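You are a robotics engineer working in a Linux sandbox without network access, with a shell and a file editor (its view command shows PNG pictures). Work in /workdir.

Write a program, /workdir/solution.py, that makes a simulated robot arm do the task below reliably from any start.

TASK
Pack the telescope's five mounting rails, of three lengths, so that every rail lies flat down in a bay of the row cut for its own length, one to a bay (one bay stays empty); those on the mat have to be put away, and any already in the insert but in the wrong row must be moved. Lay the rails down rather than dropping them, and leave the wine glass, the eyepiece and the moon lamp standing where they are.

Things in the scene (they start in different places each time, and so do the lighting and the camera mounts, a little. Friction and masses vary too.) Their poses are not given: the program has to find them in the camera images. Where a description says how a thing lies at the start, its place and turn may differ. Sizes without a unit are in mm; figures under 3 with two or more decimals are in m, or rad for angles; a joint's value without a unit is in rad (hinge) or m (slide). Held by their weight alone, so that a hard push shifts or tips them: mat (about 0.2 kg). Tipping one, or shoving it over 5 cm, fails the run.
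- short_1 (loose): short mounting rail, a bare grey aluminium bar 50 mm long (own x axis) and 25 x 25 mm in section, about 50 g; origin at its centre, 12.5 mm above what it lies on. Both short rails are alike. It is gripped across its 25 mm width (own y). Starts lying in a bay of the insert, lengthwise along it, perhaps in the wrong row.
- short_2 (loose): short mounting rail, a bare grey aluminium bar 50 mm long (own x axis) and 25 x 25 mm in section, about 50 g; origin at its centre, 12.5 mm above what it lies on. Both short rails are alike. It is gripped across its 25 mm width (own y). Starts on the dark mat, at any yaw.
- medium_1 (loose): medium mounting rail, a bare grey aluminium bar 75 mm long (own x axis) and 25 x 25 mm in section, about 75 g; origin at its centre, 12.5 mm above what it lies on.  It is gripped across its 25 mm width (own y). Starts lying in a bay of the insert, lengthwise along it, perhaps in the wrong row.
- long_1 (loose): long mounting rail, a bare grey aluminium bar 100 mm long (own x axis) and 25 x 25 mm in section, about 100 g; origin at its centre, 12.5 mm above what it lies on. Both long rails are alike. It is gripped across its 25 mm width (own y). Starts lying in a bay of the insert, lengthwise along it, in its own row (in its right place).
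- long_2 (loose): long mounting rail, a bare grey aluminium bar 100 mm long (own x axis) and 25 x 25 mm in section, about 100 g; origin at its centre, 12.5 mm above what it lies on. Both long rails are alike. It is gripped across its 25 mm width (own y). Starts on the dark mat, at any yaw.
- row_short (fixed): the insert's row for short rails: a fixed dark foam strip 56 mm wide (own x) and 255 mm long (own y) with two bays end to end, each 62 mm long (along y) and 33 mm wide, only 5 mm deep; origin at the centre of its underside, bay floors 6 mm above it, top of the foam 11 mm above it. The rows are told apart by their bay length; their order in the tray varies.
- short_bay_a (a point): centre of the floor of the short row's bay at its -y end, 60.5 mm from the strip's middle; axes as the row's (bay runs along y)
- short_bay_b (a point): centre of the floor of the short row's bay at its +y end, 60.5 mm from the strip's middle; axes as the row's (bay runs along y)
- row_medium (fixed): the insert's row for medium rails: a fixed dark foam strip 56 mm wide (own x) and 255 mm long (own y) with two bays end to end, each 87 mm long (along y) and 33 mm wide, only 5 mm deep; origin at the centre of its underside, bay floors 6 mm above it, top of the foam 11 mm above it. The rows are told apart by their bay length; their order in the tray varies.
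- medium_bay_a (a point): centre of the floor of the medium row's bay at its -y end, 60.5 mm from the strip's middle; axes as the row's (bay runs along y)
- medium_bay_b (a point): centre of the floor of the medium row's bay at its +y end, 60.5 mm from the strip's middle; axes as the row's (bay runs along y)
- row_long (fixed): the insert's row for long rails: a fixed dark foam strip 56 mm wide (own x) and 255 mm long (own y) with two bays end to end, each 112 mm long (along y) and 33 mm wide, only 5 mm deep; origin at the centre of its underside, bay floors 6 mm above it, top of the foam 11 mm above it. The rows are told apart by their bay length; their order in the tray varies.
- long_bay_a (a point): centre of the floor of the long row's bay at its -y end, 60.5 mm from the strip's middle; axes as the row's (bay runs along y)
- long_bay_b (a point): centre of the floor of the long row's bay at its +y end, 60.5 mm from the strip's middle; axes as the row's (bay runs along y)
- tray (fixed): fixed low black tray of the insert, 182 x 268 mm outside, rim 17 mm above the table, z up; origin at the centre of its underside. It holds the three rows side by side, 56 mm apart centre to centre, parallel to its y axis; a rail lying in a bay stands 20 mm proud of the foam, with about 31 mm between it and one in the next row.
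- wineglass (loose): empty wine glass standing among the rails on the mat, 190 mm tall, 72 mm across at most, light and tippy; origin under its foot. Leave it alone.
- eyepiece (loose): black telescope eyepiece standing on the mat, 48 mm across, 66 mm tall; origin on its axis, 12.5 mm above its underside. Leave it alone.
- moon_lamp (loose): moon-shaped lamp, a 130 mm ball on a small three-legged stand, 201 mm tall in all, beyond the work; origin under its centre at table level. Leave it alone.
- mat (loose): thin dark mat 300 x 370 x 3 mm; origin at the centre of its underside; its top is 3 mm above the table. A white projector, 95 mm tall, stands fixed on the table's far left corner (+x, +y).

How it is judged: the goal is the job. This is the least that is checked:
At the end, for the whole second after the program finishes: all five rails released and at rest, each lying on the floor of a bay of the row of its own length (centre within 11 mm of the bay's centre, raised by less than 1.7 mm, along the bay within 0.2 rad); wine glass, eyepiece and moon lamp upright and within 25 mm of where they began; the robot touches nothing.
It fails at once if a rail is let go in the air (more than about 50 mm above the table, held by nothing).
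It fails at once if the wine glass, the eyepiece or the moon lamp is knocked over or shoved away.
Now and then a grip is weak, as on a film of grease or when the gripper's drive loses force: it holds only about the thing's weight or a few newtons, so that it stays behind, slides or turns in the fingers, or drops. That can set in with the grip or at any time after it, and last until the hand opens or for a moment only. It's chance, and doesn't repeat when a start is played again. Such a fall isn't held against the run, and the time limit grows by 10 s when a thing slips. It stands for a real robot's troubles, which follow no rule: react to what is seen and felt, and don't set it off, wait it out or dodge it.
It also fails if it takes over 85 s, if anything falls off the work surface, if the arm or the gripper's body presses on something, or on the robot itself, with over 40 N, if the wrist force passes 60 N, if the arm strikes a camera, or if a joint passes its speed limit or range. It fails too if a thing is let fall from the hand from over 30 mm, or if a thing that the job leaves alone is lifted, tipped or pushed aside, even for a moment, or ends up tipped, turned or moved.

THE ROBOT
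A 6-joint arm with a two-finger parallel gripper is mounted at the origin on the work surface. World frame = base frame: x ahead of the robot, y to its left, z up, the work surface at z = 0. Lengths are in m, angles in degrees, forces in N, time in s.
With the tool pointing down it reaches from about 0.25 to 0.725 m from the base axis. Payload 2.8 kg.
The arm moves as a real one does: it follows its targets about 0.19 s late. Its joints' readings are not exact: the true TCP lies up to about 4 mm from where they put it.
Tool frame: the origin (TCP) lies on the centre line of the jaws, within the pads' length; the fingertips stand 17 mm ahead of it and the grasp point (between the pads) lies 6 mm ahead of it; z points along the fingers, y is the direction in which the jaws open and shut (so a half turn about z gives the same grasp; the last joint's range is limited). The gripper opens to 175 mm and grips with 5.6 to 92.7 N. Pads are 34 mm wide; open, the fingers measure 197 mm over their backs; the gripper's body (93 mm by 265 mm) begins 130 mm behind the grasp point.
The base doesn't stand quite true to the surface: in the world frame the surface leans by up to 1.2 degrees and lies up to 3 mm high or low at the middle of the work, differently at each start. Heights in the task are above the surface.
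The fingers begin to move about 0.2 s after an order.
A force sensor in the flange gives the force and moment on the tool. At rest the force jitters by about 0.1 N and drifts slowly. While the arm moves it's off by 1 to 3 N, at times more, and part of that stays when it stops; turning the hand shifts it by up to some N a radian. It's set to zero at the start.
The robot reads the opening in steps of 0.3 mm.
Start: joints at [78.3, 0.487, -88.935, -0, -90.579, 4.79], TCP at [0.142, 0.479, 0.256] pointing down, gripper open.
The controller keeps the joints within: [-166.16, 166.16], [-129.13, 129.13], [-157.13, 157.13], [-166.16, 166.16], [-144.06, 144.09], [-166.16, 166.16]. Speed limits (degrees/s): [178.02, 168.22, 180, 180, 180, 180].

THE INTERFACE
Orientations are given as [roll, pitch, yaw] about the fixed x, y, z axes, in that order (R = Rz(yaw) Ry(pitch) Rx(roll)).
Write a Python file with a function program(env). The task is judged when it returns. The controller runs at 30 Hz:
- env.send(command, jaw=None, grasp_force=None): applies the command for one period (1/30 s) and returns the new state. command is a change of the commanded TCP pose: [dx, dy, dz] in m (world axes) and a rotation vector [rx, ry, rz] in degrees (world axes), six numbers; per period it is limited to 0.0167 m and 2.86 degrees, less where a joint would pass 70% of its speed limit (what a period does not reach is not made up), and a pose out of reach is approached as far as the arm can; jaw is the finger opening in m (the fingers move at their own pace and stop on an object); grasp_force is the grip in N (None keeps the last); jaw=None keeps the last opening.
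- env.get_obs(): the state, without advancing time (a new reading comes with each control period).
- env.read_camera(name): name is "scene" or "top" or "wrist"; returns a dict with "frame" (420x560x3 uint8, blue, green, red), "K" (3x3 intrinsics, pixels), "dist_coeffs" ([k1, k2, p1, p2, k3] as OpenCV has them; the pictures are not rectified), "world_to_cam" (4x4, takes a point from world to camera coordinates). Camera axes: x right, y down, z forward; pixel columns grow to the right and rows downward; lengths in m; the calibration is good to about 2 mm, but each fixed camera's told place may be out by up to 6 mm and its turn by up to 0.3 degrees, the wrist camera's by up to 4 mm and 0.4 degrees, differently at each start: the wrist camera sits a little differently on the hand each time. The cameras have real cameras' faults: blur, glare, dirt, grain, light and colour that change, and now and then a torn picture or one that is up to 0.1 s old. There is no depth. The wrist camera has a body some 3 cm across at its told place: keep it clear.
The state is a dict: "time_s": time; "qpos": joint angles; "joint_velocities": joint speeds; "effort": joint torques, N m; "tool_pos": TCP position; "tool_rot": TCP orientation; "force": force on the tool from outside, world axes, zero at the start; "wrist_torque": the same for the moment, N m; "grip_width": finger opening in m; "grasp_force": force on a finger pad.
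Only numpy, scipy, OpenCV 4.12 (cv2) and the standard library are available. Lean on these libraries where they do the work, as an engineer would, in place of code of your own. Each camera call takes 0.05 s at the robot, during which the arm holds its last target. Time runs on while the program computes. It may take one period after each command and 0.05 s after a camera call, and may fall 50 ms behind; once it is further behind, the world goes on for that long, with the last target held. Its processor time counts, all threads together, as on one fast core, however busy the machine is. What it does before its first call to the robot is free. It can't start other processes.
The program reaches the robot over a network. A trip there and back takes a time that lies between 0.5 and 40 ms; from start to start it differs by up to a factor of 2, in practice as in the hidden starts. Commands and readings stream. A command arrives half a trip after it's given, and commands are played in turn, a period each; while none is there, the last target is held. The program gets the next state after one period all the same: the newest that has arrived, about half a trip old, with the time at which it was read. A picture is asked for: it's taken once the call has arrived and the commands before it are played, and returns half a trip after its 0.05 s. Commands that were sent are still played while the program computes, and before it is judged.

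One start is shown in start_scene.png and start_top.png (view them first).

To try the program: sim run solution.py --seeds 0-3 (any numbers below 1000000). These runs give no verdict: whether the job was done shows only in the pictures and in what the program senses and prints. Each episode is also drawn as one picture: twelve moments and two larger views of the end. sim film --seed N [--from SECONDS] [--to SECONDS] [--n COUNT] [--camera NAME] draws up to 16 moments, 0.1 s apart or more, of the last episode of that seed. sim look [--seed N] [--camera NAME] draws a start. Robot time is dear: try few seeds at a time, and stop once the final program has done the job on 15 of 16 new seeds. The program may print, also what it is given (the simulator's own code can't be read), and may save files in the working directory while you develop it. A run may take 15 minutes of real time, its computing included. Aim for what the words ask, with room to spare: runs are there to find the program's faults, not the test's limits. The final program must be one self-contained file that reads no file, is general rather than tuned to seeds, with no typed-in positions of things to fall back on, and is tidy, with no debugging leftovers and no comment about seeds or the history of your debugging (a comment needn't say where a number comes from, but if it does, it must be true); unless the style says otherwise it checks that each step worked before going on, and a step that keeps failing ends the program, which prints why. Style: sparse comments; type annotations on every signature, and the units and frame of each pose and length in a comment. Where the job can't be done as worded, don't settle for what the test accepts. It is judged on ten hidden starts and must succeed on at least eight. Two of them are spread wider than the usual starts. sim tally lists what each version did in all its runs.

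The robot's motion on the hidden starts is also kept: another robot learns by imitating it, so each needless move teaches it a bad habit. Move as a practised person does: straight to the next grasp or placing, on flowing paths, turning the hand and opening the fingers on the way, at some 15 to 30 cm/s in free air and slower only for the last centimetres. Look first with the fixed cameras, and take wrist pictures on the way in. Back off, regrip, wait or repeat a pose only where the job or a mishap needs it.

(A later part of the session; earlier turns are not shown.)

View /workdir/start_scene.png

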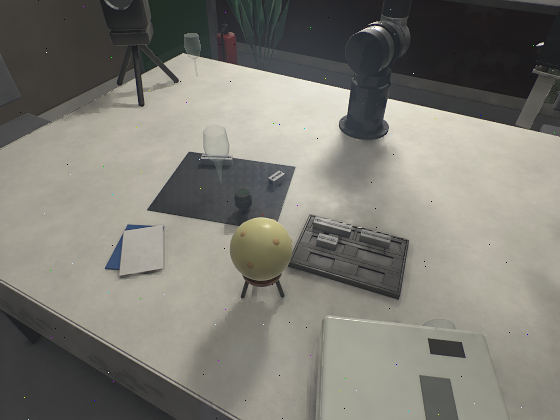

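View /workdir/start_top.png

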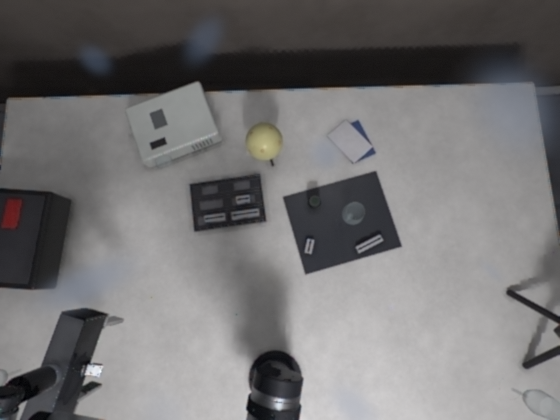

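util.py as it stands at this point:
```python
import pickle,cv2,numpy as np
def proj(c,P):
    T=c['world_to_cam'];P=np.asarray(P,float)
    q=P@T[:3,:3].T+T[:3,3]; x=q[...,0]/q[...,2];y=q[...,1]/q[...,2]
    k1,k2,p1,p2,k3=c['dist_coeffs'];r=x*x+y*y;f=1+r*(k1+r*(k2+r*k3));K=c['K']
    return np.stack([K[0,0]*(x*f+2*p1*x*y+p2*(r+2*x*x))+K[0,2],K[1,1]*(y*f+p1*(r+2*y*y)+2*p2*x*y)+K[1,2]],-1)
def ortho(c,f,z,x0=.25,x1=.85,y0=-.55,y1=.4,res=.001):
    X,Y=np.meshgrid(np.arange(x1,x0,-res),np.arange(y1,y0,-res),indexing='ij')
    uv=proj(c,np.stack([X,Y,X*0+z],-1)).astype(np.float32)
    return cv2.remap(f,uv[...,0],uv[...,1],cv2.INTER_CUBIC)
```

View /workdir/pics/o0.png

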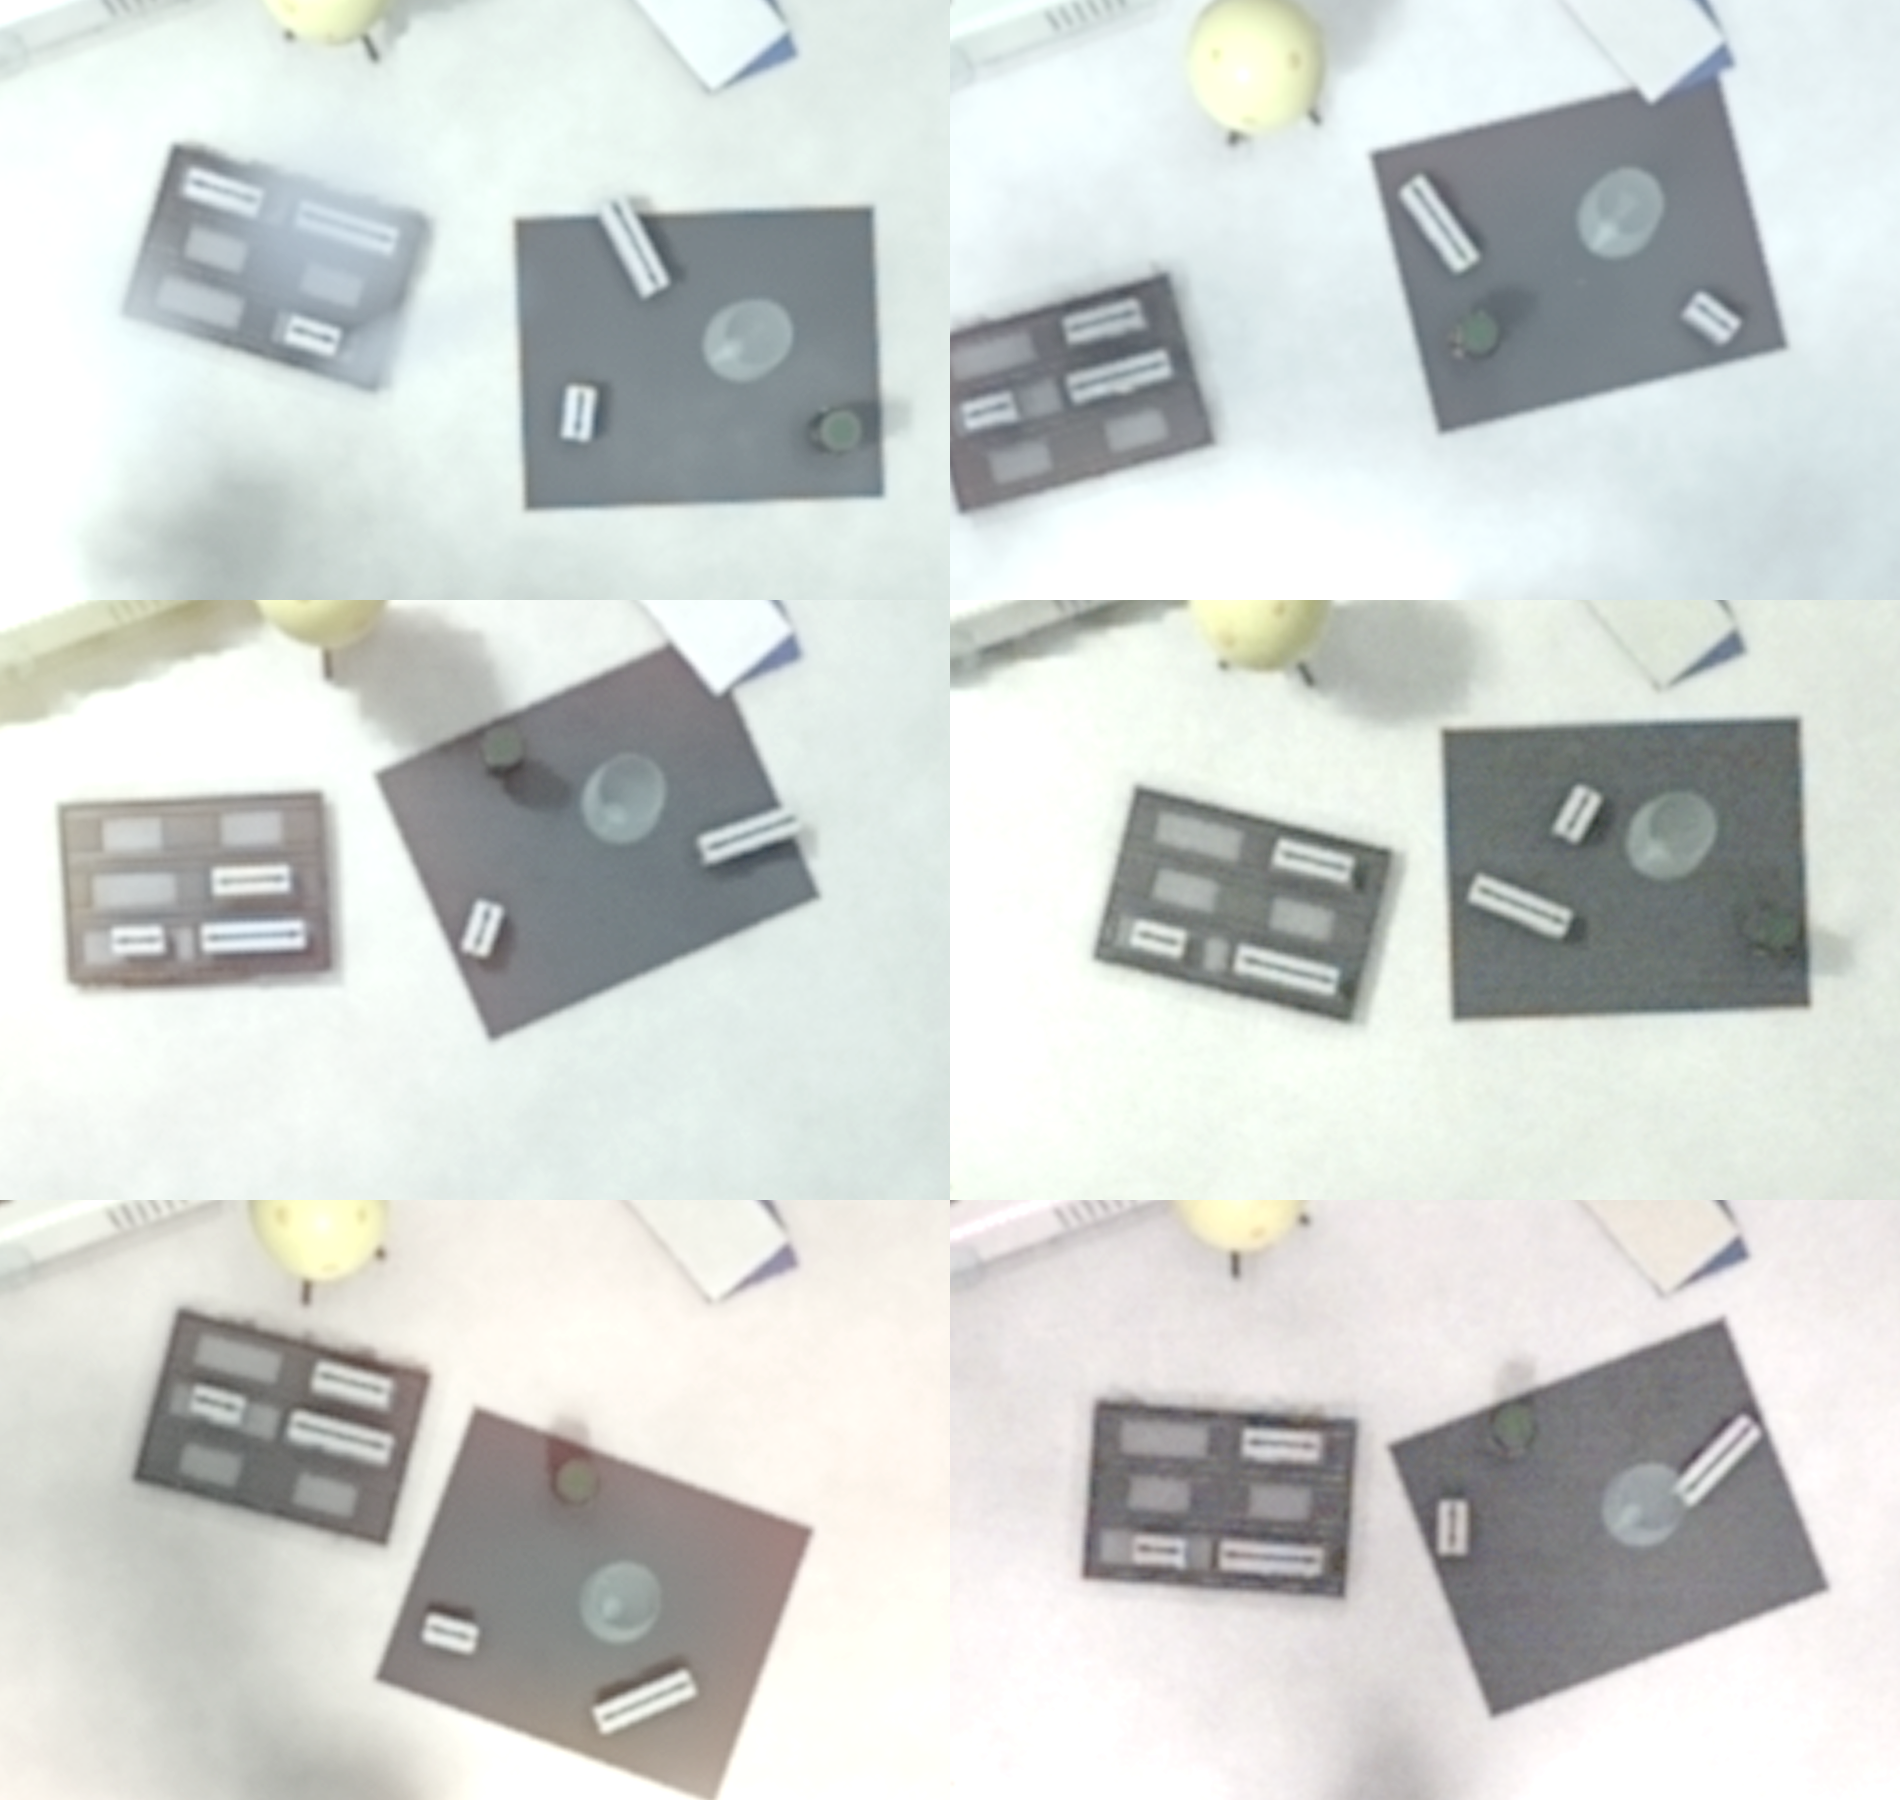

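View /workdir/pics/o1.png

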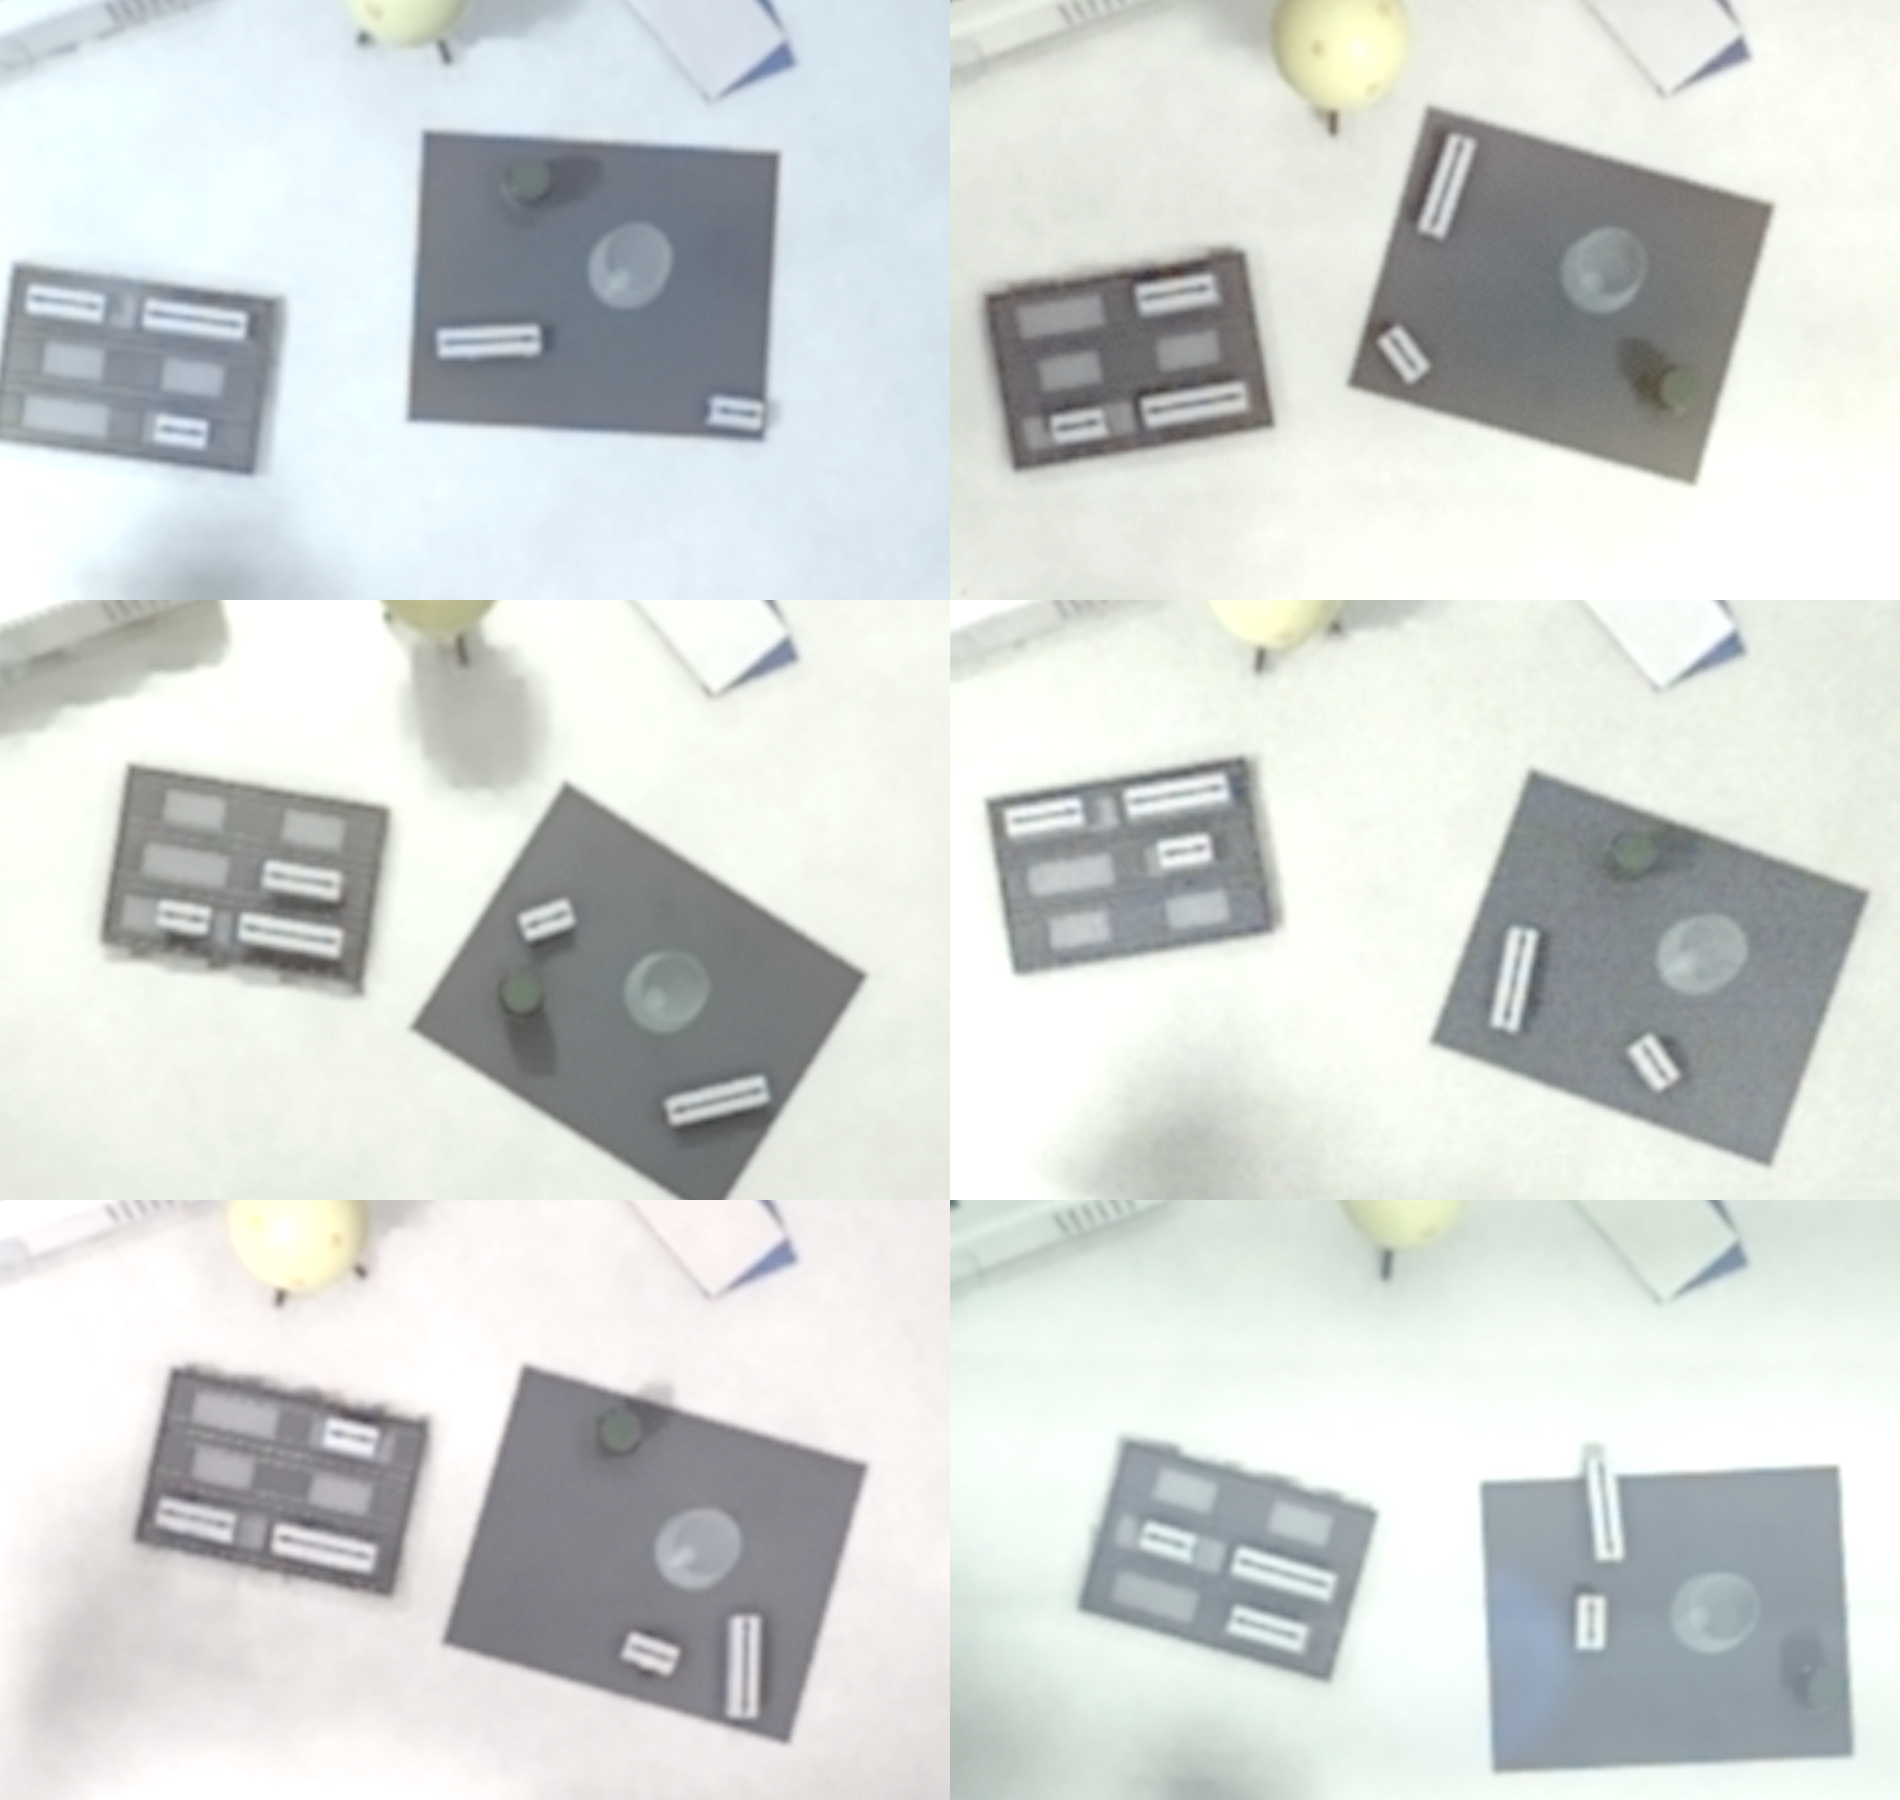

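```bash
cd /workdir; cat > ident.py <<'E'
import numpy as np, pickle
from scipy.spatial.transform import Rotation as Ro
def program(env):
    o=env.get_obs(); log=[]; pics=[]
    S={'p':o['tool_pos'].copy(),'R':Ro.from_euler('xyz',o['tool_rot'],degrees=True)}
    def step(dp,dr,jaw=None,f=None):
        o=env.send(list(dp)+list(dr),jaw=jaw,grasp_force=f); S['p']=S['p']+dp; S['R']=Ro.from_rotvec(dr,degrees=True)*S['R']
        log.append((o,S['p'].copy(),S['R'].as_matrix(),jaw))
    def go(p,yaw,tilt=0,roll=0,T=1.5,jaw=None,snap=None):
        R=Ro.from_euler('z',yaw,degrees=True)*Ro.from_euler('y',tilt,degrees=True)*Ro.from_euler('x',180+roll,degrees=True)
        dp=np.array(p)-S['p']; dr=(R*S['R'].inv()).as_rotvec(degrees=True); n=int(T*30)
        s=np.linspace(0,1,n+1); s=10*s**3-15*s**4+6*s**5
        for i,d in enumerate(np.diff(s)):
            step(dp*d,dr*d,jaw)
            if snap and i in snap: pics.append(('mov',len(log),{'wrist':env.read_camera('wrist')}))
    def wait(n,jaw=None):
        for i in range(n): step(np.zeros(3),np.zeros(3),jaw)
    def pic(name,cams=('wrist','scene','top')):
        wait(12); pics.append((name,len(log),{c:env.read_camera(c) for c in cams}))
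    go([.55,.10,.16],77,T=2.2,jaw=.05,snap=(40,50,58)); pic('tray16')
    go([.51,.19,.09],77,T=1.2,snap=(18,)); pic('tray09')
    wait(30,jaw=.025); pic('tray09c')
    go([.51,.19,.06],77,T=.7); pic('tray06')
    go([.55,.12,.12],77,35,T=1.5,jaw=.045); pic('tilt35')
    go([.55,.12,.12],77,-35,T=2); pic('tilt-35')
    go([.55,.12,.14],0,0,15,T=2); pic('yaw0')
    go([.52,-.08,.25],-60,0,T=2); 
    go([.55,-.2,.25],-100,0,T=1.5); pic('mat')
    go([.66,-.2,.27],-20,-20,T=2); pic('far')
    pickle.dump((log,pics),open('/workdir/ident.pkl','wb'))
E
sim run ident.py --seeds 3; ls pics
cat > v.py <<'E'
from util import *
log,pics=pickle.load(open('ident.pkl','rb'))
ims=[p[2]['wrist']['frame'] for p in pics]
print([p[0] for p in pics])
while len(ims)%3: ims.append(ims[0]*0)
cv2.imwrite('pics/w.png',np.vstack([np.hstack(ims[i:i+3]) for i in range(0,len(ims),3)]))
ims=[cv2.resize(p[2]['scene']['frame'][:320,130:480],None,fx=1.8,fy=1.8,interpolation=cv2.INTER_CUBIC) for p in pics if 'scene' in p[2]]
while len(ims)%3: ims.append(ims[0]*0)
cv2.imwrite('pics/s.png',np.vstack([np.hstack(ims[i:i+3]) for i in range(0,len(ims),3)]))
E
python3 v.py
```

View /workdir/pics/w.png

View /workdir/pics/s.png

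```text
seed 3: ran (22.83 s)
  peaks (forces smoothed over 0.04 s; joint_speed as a share of its limit): {'wrist_N': 2.78, 'joint_speed': 0.53}
seed 3 drawn, picture: /workdir/pics/film_13_3.png
1 run
film_13_3.png
look_1.png
look_2.png
m_scene.png
m_top.png
m_wrist.png
o0.png
o1.png
['mov', 'mov', 'mov', 'tray16', 'mov', 'tray09', 'tray09c', 'tray06', 'tilt35', 'tilt-35', 'yaw0', 'mat', 'far']
```

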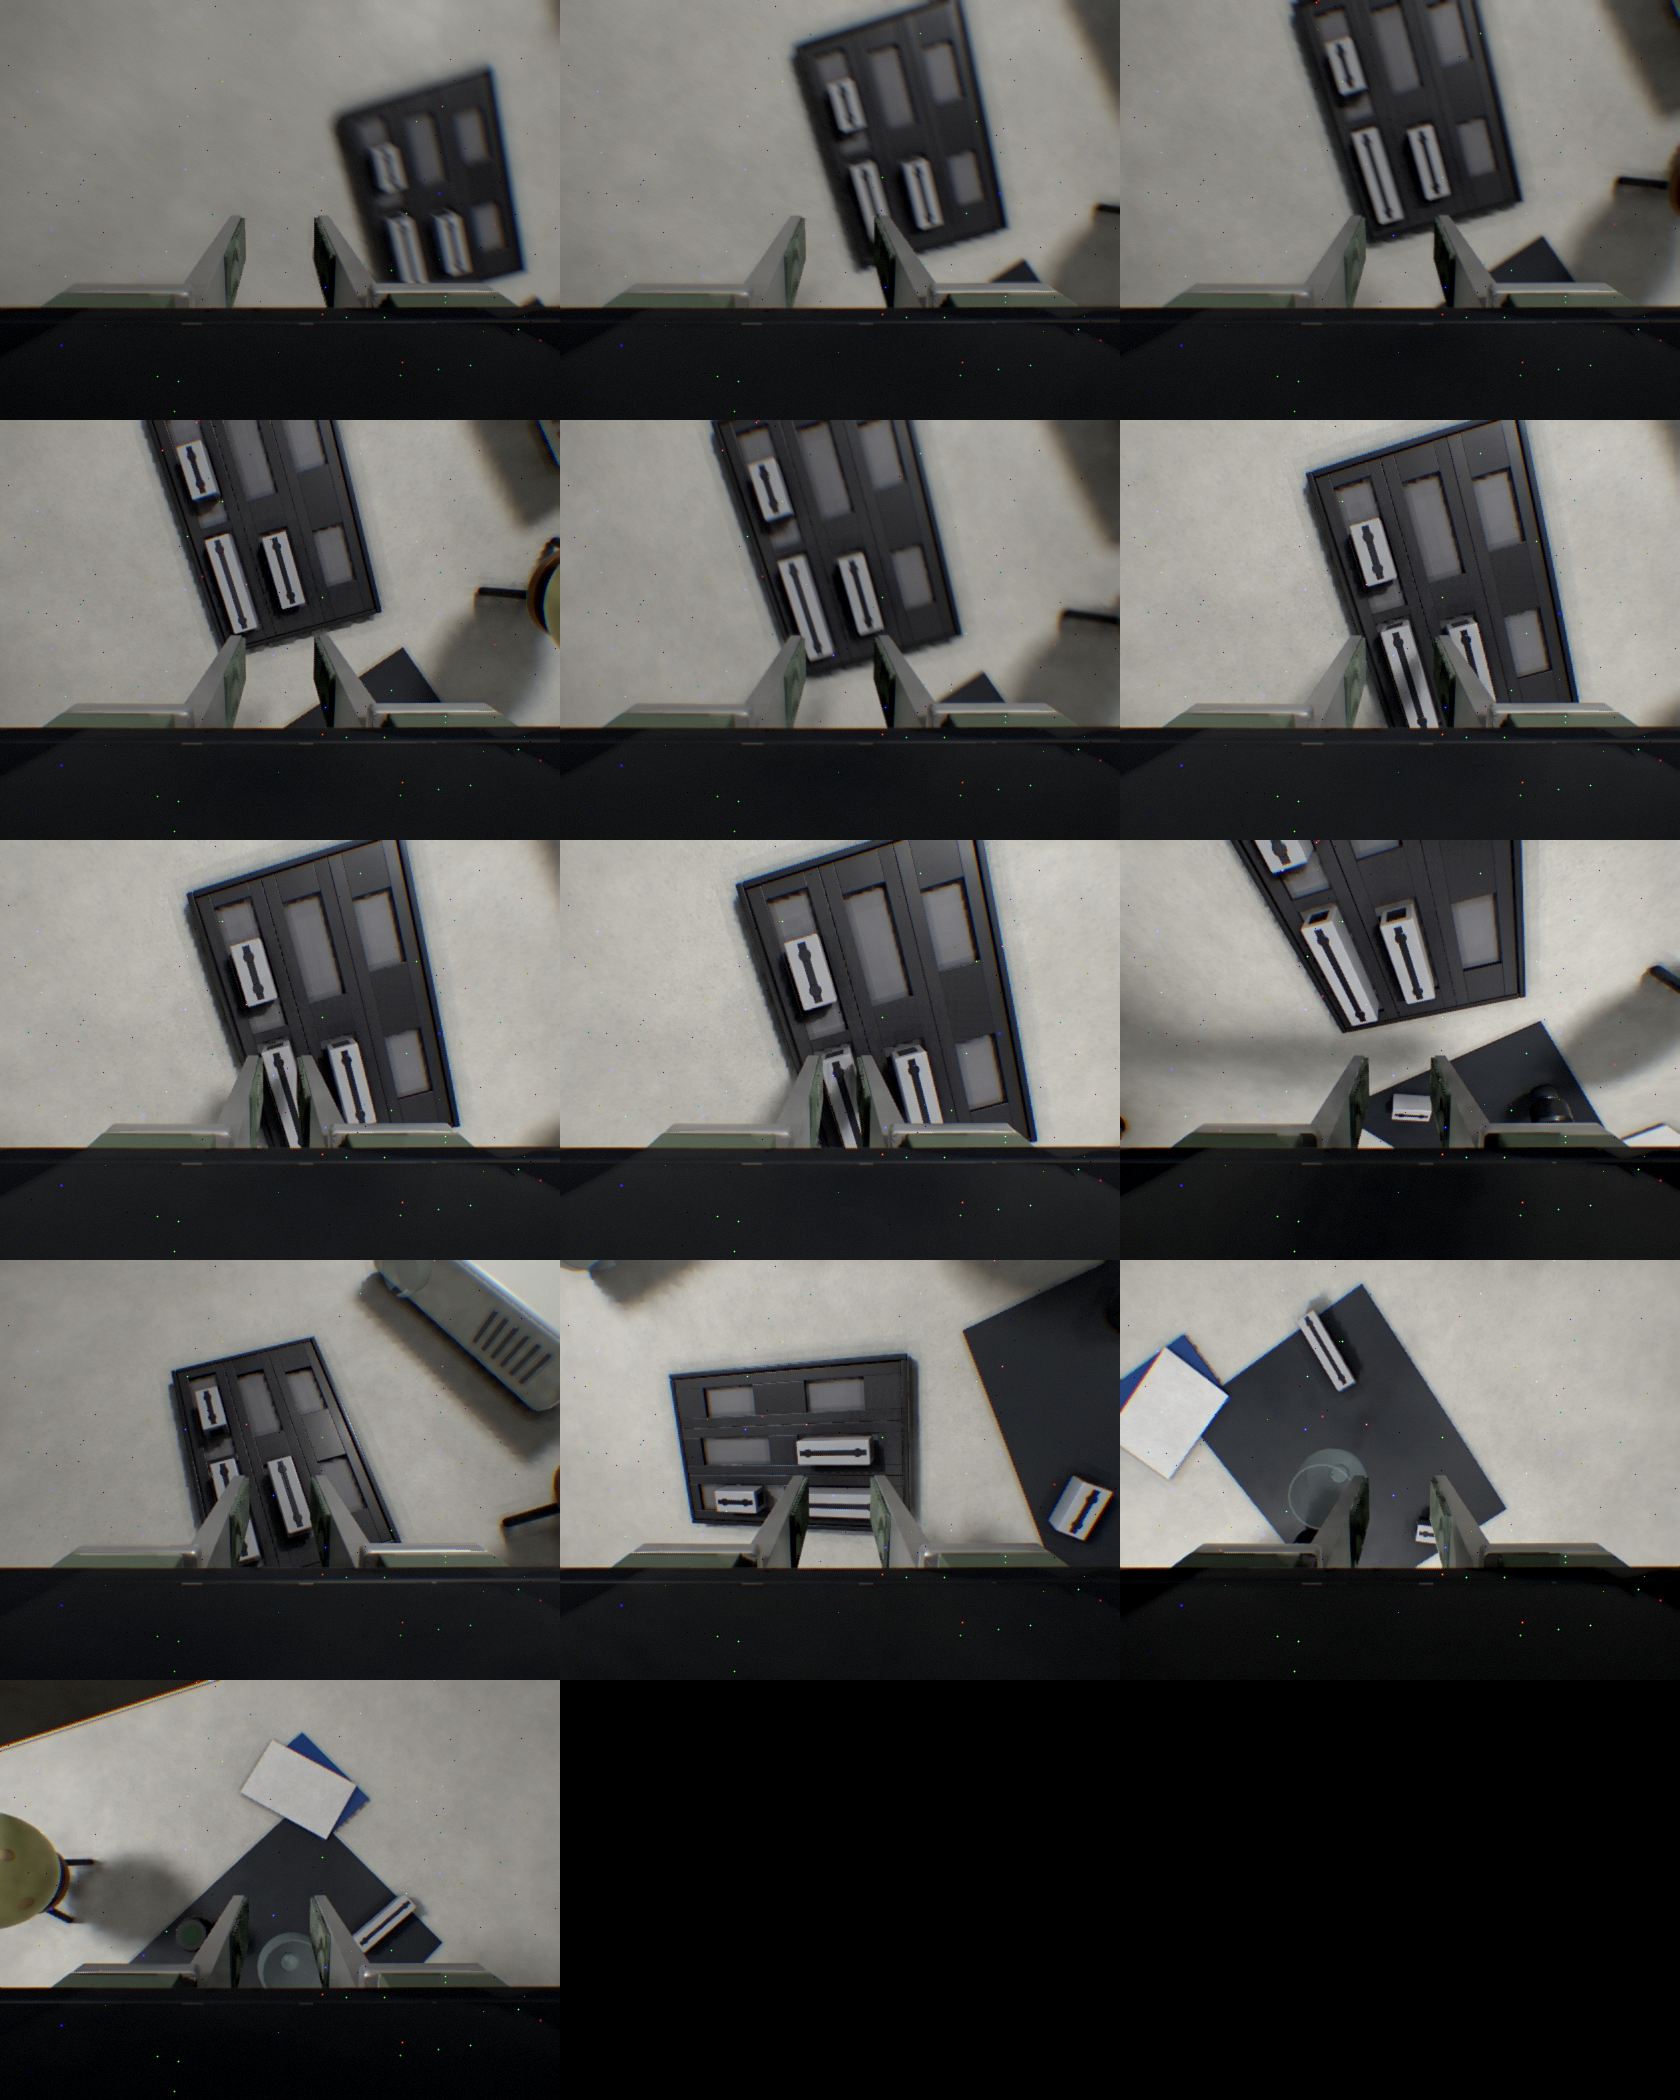

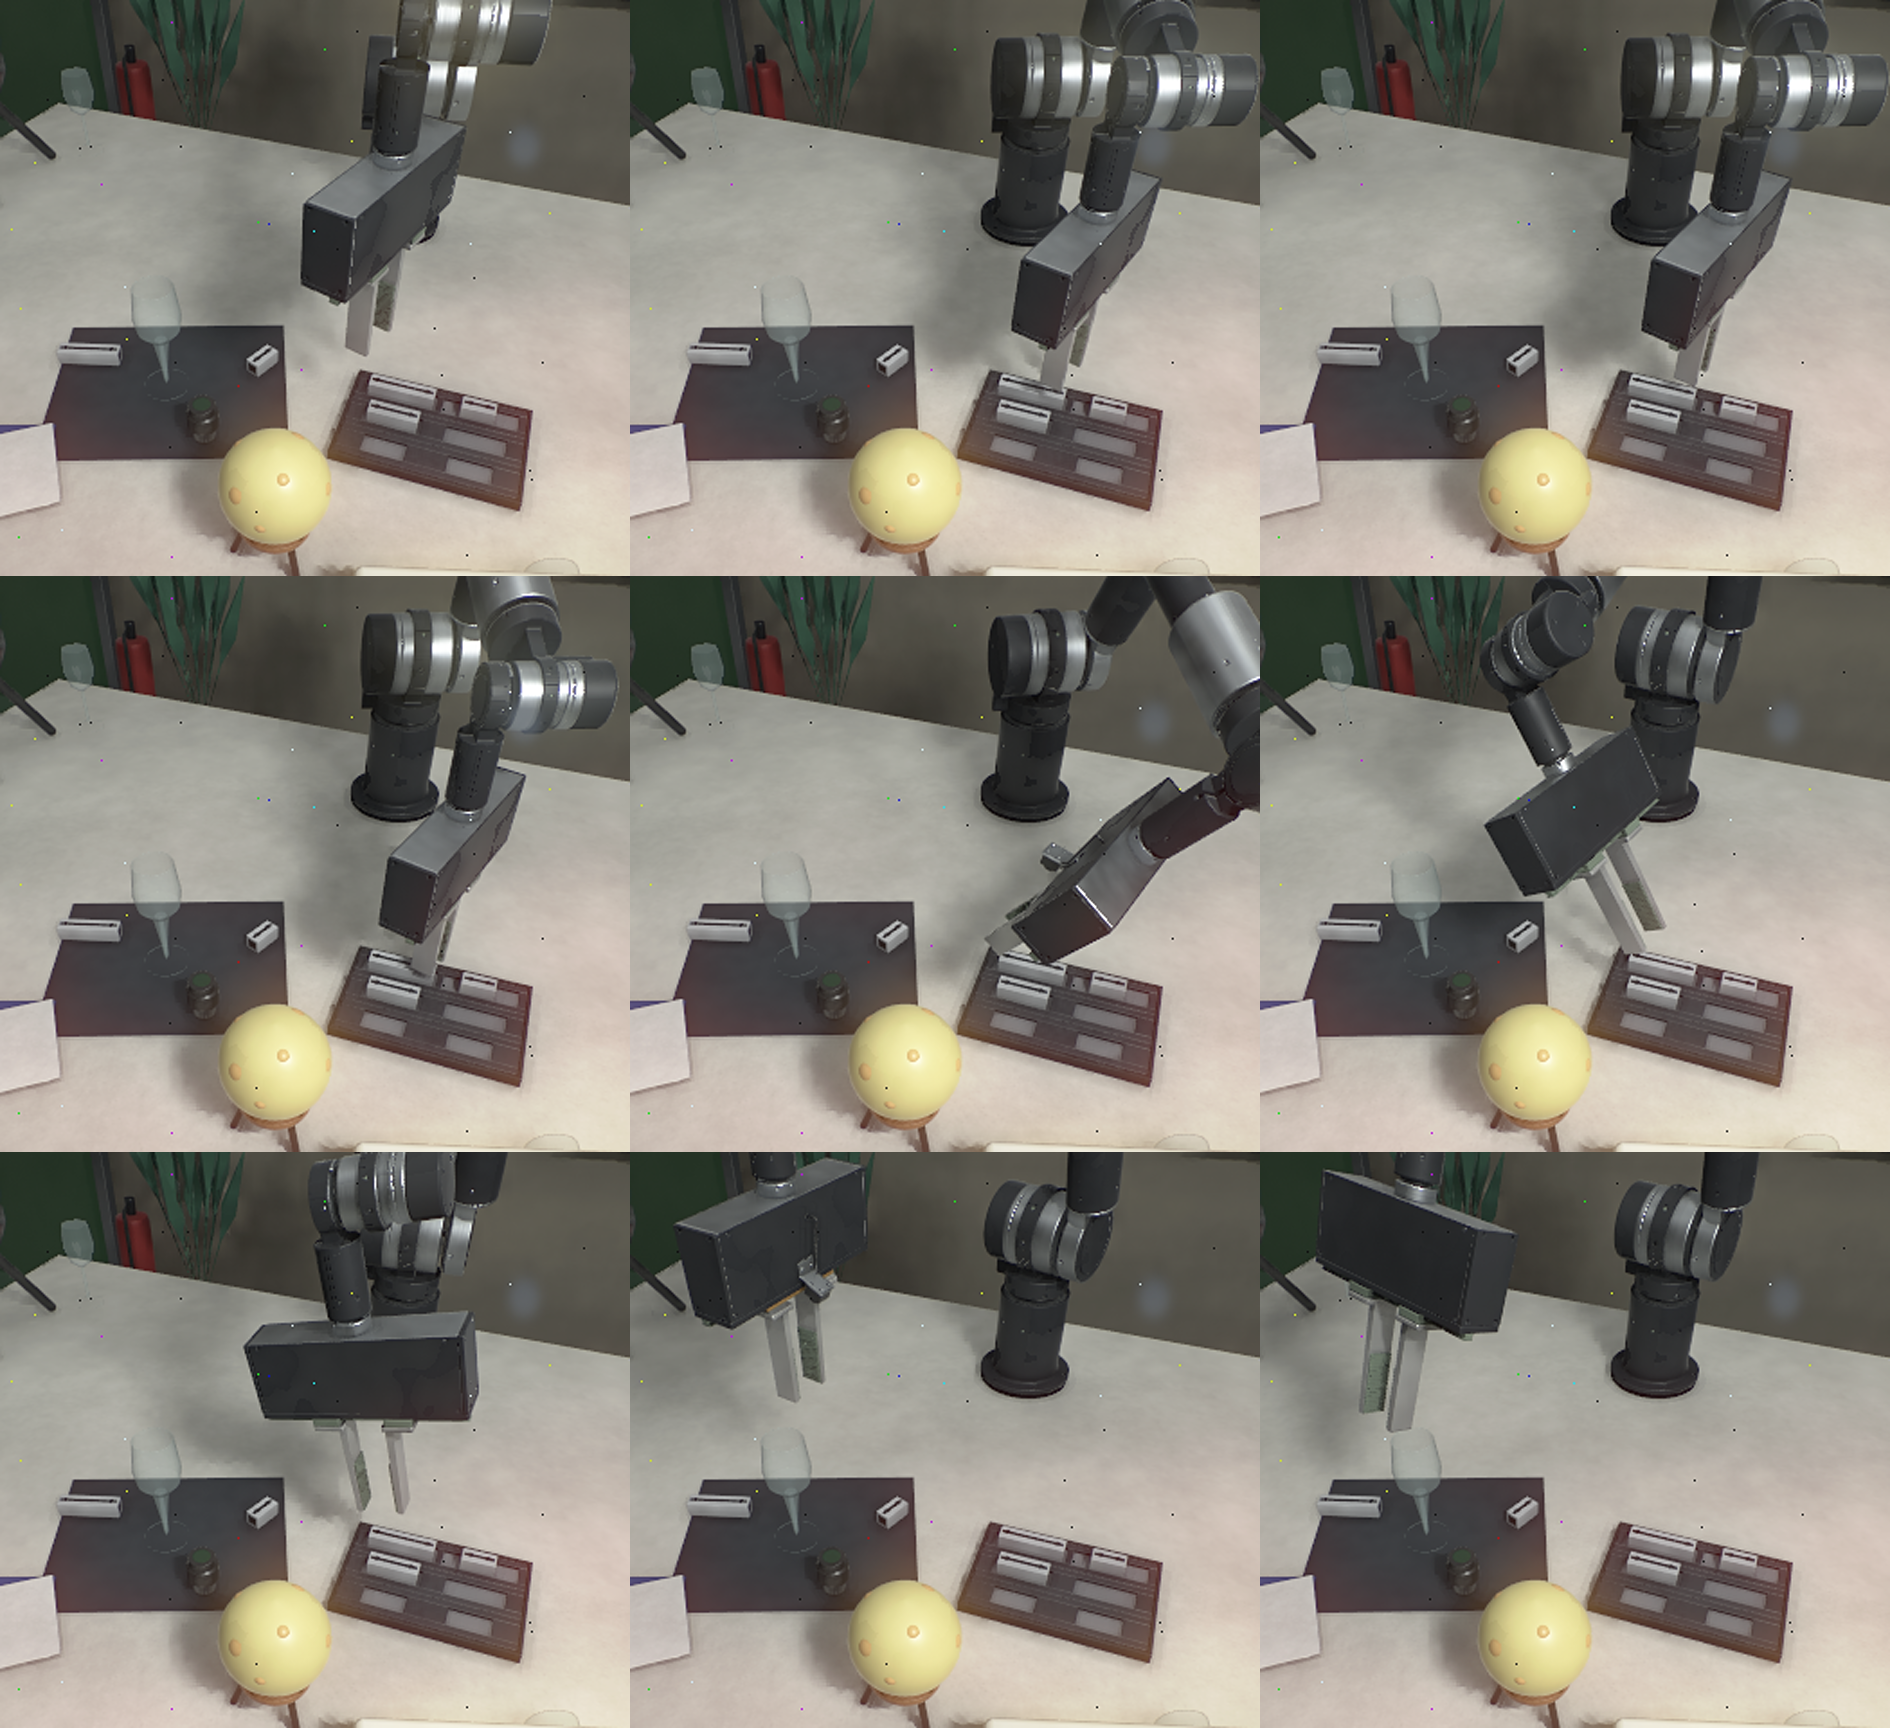

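```bash
cd /workdir; cat > kin.py <<'E'
from util import *
from scipy.spatial.transform import Rotation as Ro
from scipy.optimize import least_squares
np.set_printoptions(precision=4,suppress=True,linewidth=160)
log,pics=pickle.load(open('ident.pkl','rb'))
Q=np.radians([l[0]['qpos'] for l in log]);P=np.array([l[0]['tool_pos'] for l in log]);R=Ro.from_euler('xyz',[l[0]['tool_rot'] for l in log],degrees=True)
import itertools
best=[]
for ax4 in 'xz':
 for s in itertools.product((1,-1),repeat=5):
  Rs=[Ro.from_euler('z',Q[:,0])]
  for a,sg,i in zip('yy'+ax4+'y'+ax4,s,range(1,6)): Rs.append(Rs[-1]*Ro.from_euler(a,sg*Q[:,i]))
  D=Rs[-1].inv()*R; e=(D*D.mean().inv()).magnitude().max()
  best.append((e,ax4,s,D.mean().as_matrix(),Rs))
best.sort(key=lambda b:b[0]); 
for b in best[:3]:print(b[:4])
Rs=best[0][4]
A=np.concatenate([np.tile(np.eye(3),(len(Q),1,1))]+[r.as_matrix() for r in Rs],2).reshape(-1,21)
x=np.linalg.lstsq(A,P.ravel(),rcond=1e-6)[0];print(x.reshape(7,3),np.abs(A@x-P.ravel()).max())
for n,i,c in pics:
    o=log[i-1][0];T=np.eye(4);T[:3,:3]=R[i-1].as_matrix();T[:3,3]=P[i-1]
    X=np.linalg.inv(T)@np.linalg.inv(c['wrist']['world_to_cam'])
    print(n,X[:3,3],Ro.from_matrix(X[:3,:3]).as_euler('xyz',degrees=True),'err',(P[i-1]-log[i-1][1])*1e3,np.degrees((R[i-1]*Ro.from_matrix(log[i-1][2]).inv()).as_rotvec()),o['qpos'].round(0),o['force'].round(1))
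t=np.array([l[0]['time_s'] for l in log]);C=np.array([l[1] for l in log])
for i in list(range(0,90,2)): print(i,round(t[i],3),C[i],P[i],log[i][0]['grip_width'],log[i][0]['force'])
print([ (round(l[0]['time_s'],2),l[0]['grip_width']) for l in log[124:150]])
E
python3 kin.py
```

```text
(np.float64(1.1844457568256298e-15), 'z', (1, -1, 1, -1, 1), array([[-1., -0.,  0.],
       [ 0., -1.,  0.],
       [ 0.,  0.,  1.]]))
(np.float64(0.5073996114766178), 'z', (-1, 1, -1, -1, -1), array([[ 0.976 , -0.0535, -0.211 ],
       [-0.0002, -0.9695,  0.245 ],
       [-0.2177, -0.2391, -0.9463]]))
(np.float64(0.5764225337674028), 'z', (1, -1, 1, 1, -1), array([[ 0.9803, -0.02  ,  0.1967],
       [ 0.02  , -0.9798, -0.199 ],
       [ 0.1967,  0.199 , -0.9601]]))
[[ 0.      0.      0.1445]
 [-0.      0.0029  0.1445]
 [-0.      0.0029  0.3514]
 [-0.      0.0029  0.2476]
 [ 0.     -0.0252  0.2476]
 [-0.     -0.0252  0.1949]
 [-0.     -0.      0.1949]] 7.771561172376096e-16
mov [ 0.0716  0.0049 -0.2241] [-11.9931  -0.0044  90.0017] err [-63.7201  61.5939  17.6677] [ 0.182  -0.1813 -0.5533] [  41.   -6. -101.    0.  -85.  -34.] [-1.1 -1.2  2.1]
mov [ 0.0721  0.0039 -0.2244] [-11.9786   0.0025  90.0084] err [-43.7723  40.1567  12.1449] [ 0.0523 -0.0897 -0.4479] [ 25.   2. -96.   0. -82. -52.] [ 0.5 -1.   1.1]
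mov [ 0.0728  0.0027 -0.2247] [-11.9743   0.0084  90.0105] err [-20.0254  16.1223   5.7768] [ 0.0103 -0.0126 -0.2983] [ 17.   8. -91.   0. -81. -59.] [-0.7  0.2  0.1]
tray16 [ 0.0735  0.0016 -0.2249] [-11.9761   0.0042  90.0212] err [-0.1029  0.5785  0.8777] [ 0.0548 -0.0359  0.0419] [ 15.  11. -88.   0. -80. -62.] [-0.3  0.  -0.3]
mov [ 0.0744  0.0009 -0.2242] [-11.9747   0.0081  90.0134] err [ 11.3584 -25.0814  18.5531] [ 0.0338  0.0891 -0.0921] [ 17.  11. -91.   0. -78. -60.] [-1.  -0.3 -0.1]
tray09 [ 0.0735  0.0015 -0.2249] [-11.977    0.0041  90.02  ] err [0.3606 0.0959 0.9115] [ 0.0997 -0.0321 -0.0454] [ 25.  12. -96.   0. -72. -52.] [-0.2 -0.4  0.1]
tray09c [ 0.0735  0.0015 -0.2249] [-11.9764   0.0048  90.0201] err [0.034  0.4366 0.5974] [ 0.0881 -0.007  -0.0076] [ 25.  12. -96.   0. -72. -52.] [-0.2 -0.1  0. ]
tray06 [ 0.0735  0.0015 -0.2249] [-11.9763   0.0051  90.0204] err [0.2559 0.3842 0.9795] [ 0.0812 -0.0419 -0.0043] [ 25.  13. -98.   0. -69. -52.] [-0.5 -0.2 -0.5]
tilt35 [ 0.0735  0.0016 -0.2249] [-11.979    0.0043  90.0197] err [0.1442 0.2756 0.9564] [ 0.1153 -0.0575 -0.007 ] [ 32.  37. -71. -24. -98. -42.] [-0.6 -0.  -0.8]
tilt-35 [ 0.0735  0.0016 -0.2249] [-11.9741   0.0031  90.0221] err [0.3296 0.6891 0.9904] [ 0.0207 -0.0766  0.0427] [  -7.    9. -101.   37.  -71.  -97.] [-0.1 -0.2  0.6]
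yaw0 [ 0.0735  0.0015 -0.2249] [-11.9768   0.006   90.0206] err [-0.0559  0.204   0.5558] [ 0.0263 -0.0765 -0.026 ] [  6.  11. -91.  15. -77.   3.] [-0.1 -1.3 -0.7]
mat [ 0.0735  0.0015 -0.2249] [-11.9762   0.0051  90.0229] err [0.0872 0.5535 0.8027] [-0.0875  0.0031  0.0488] [-16.  15. -74.  -0. -91.  84.] [-1.6 -1.4 -0.2]
far [ 0.0735  0.0016 -0.2249] [-11.9751   0.0034  90.0191] err [0.085  0.2565 0.6197] [-0.0476 -0.0361 -0.0115] [-12.  10. -80.  -3. -70.   9.] [-0.6 -1.8 -0.1]
0 0.033 [0.1418 0.4791 0.2549] [0.1418 0.4791 0.2549] 0.1749 [ 0.383  -0.0787 -0.0113]
2 0.1 [0.1422 0.4788 0.2548] [0.1418 0.4791 0.2549] 0.1749 [-0.1697 -0.0099 -0.0789]
4 0.167 [0.1434 0.4777 0.2545] [0.1418 0.4791 0.2549] 0.1749 [-0.1329 -0.0578 -0.0843]
6 0.233 [0.146  0.4753 0.2539] [0.1418 0.4791 0.255 ] 0.17299199999999998 [ 0.0896  0.0736 -0.4601]
8 0.3 [0.1502 0.4714 0.253 ] [0.1423 0.4788 0.2554] 0.16122599999999998 [-0.7658  0.9375 -0.1993]
10 0.367 [0.1563 0.4657 0.2515] [0.1438 0.4769 0.2551] 0.145644 [-0.9447  1.0137 -0.406 ]
12 0.433 [0.1645 0.458  0.2496] [0.147  0.4738 0.2542] 0.12879 [-1.3836  1.0178 -0.4411]
14 0.5 [0.1749 0.4484 0.2472] [0.152  0.4694 0.253 ] 0.11225399999999999 [-1.6738 -0.3849  0.1442]
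16 0.567 [0.1874 0.4368 0.2443] [0.1588 0.4633 0.2514] 0.0954 [-1.3353  1.4556  0.454 ]
18 0.633 [0.202  0.4232 0.2409] [0.1677 0.4553 0.2494] 0.07854599999999999 [-1.1179  0.8536  1.2853]
20 0.7 [0.2185 0.4079 0.2371] [0.1784 0.4455 0.2471] 0.061692 [-0.7271  1.3191  0.3725]
22 0.767 [0.2369 0.3909 0.2328] [0.1912 0.434  0.2442] 0.052787999999999995 [-1.5823  0.6588 -1.0837]
24 0.833 [0.2567 0.3724 0.2282] [0.206  0.4206 0.241 ] 0.050561999999999996 [-0.9772  3.1247 -1.6331]
26 0.9 [0.2779 0.3528 0.2233] [0.2227 0.4055 0.2373] 0.050244 [-0.4793  2.4937 -0.8546]
28 0.967 [0.3    0.3322 0.2181] [0.241  0.3888 0.2332] 0.049926 [-1.4149  1.4598 -0.9025]
30 1.033 [0.3228 0.3111 0.2128] [0.2609 0.3708 0.2288] 0.049926 [-1.2835  1.7232 -1.7829]
32 1.1 [0.3459 0.2896 0.2075] [0.282  0.3516 0.224 ] 0.049926 [ 0.2776  0.867  -0.7907]
34 1.167 [0.369  0.2681 0.2021] [0.3039 0.3316 0.2191] 0.049926 [-0.0714  1.8223 -0.8008]
36 1.233 [0.3918 0.2469 0.1968] [0.3265 0.311  0.2148] 0.049926 [-1.0806  1.0175  0.3497]
38 1.3 [0.414  0.2263 0.1916] [0.3495 0.2901 0.2105] 0.049926 [ 0.2556 -0.172   1.5854]
40 1.367 [0.4351 0.2067 0.1867] [0.3714 0.2683 0.2044] 0.049926 [-1.0885 -1.1717  2.0763]
42 1.492 [0.455  0.1883 0.1821] [0.4097 0.2307 0.1941] 0.049926 [ 2.4566 -1.6752 -2.3704]
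44 1.558 [0.4733 0.1713 0.1778] [0.4247 0.2155 0.1902] 0.049926 [-1.0101 -1.4808 -1.3688]
46 1.625 [0.4898 0.1559 0.174 ] [0.4401 0.2012 0.1869] 0.049926 [-1.7398  0.0139  0.6142]
48 1.692 [0.5044 0.1423 0.1706] [0.4567 0.1862 0.1836] 0.049926 [1.5606 1.2237 1.3508]
50 1.758 [0.5169 0.1307 0.1677] [0.4732 0.1709 0.1798] 0.049926 [ 0.5481 -1.0413  1.0692]
52 1.883 [0.5273 0.1211 0.1653] [0.4996 0.1453 0.1729] 0.049926 [ 1.399  -2.1594 -2.4268]
54 1.95 [0.5355 0.1135 0.1634] [0.5088 0.1357 0.1702] 0.049926 [ 0.611  -2.1886 -0.4287]
56 2.017 [0.5417 0.1078 0.1619] [0.5175 0.1275 0.1683] 0.049926 [-0.3138  0.8221  0.3767]
58 2.083 [0.5459 0.1038 0.161 ] [0.5258 0.12   0.1667] 0.049926 [-0.7255  0.1624  0.1335]
60 2.208 [0.5484 0.1015 0.1604] [0.5385 0.1092 0.1637] 0.049926 [ 0.6375 -0.6198 -0.4938]
62 2.275 [0.5496 0.1003 0.1601] [0.5423 0.1059 0.1624] 0.049926 [ 0.892   0.0349 -0.6687]
64 2.342 [0.55 0.1  0.16] [0.5451 0.1037 0.1617] 0.049926 [-0.0702 -0.1885 -0.7549]
66 2.408 [0.55 0.1  0.16] [0.5472 0.1023 0.1614] 0.049926 [-0.1198 -0.5824  0.5248]
68 2.475 [0.55 0.1  0.16] [0.5485 0.1013 0.1611] 0.049926 [ 0.3468 -0.406  -0.466 ]
70 2.542 [0.55 0.1  0.16] [0.5492 0.1009 0.161 ] 0.049926 [-0.3182 -0.1357 -0.5189]
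72 2.608 [0.55 0.1  0.16] [0.5495 0.1006 0.161 ] 0.049926 [-0.1292  0.1289 -0.5353]
74 2.675 [0.55 0.1  0.16] [0.5497 0.1006 0.1609] 0.049926 [-0.1957  0.1359 -0.3711]
76 2.742 [0.55 0.1  0.16] [0.5499 0.1006 0.1609] 0.049926 [-0.2814 -0.1034 -0.5657]
78 2.983 [0.55 0.1  0.16] [0.55   0.1004 0.1607] 0.049926 [-0.3978 -0.2997 -0.2658]
80 3.05 [0.5498 0.1005 0.1596] [0.5501 0.1004 0.1607] 0.049926 [-0.344   0.0538 -0.3211]
82 3.117 [0.5491 0.1019 0.1585] [0.5501 0.1004 0.1606] 0.049926 [-0.0677  0.2159 -0.4842]
84 3.183 [0.5479 0.1048 0.1562] [0.5503 0.1004 0.1606] 0.049926 [-0.0466 -0.1929 -0.318 ]
86 3.25 [0.5459 0.1093 0.1528] [0.551  0.1007 0.1606] 0.049926 [ 0.3496 -0.6862  0.2987]
88 3.317 [0.5432 0.1153 0.1481] [0.5507 0.1021 0.1591] 0.049926 [ 0.8657 -1.4412  0.936 ]
[(4.58, 0.049926), (4.61, 0.049926), (4.82, 0.049926), (4.85, 0.049926), (4.88, 0.049926), (4.92, 0.049926), (4.95, 0.049926), (4.98, 0.049926), (5.02, 0.048336), (5.05, 0.042929999999999996), (5.08, 0.036252), (5.12, 0.030528), (5.15, 0.027666), (5.18, 0.026393999999999997), (5.22, 0.025758), (5.25, 0.025439999999999997), (5.28, 0.025122), (5.32, 0.025122), (5.35, 0.025122), (5.38, 0.025122), (5.42, 0.025122), (5.45, 0.025122), (5.48, 0.025122), (5.52, 0.025122), (5.55, 0.025122), (5.58, 0.025122)]
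```

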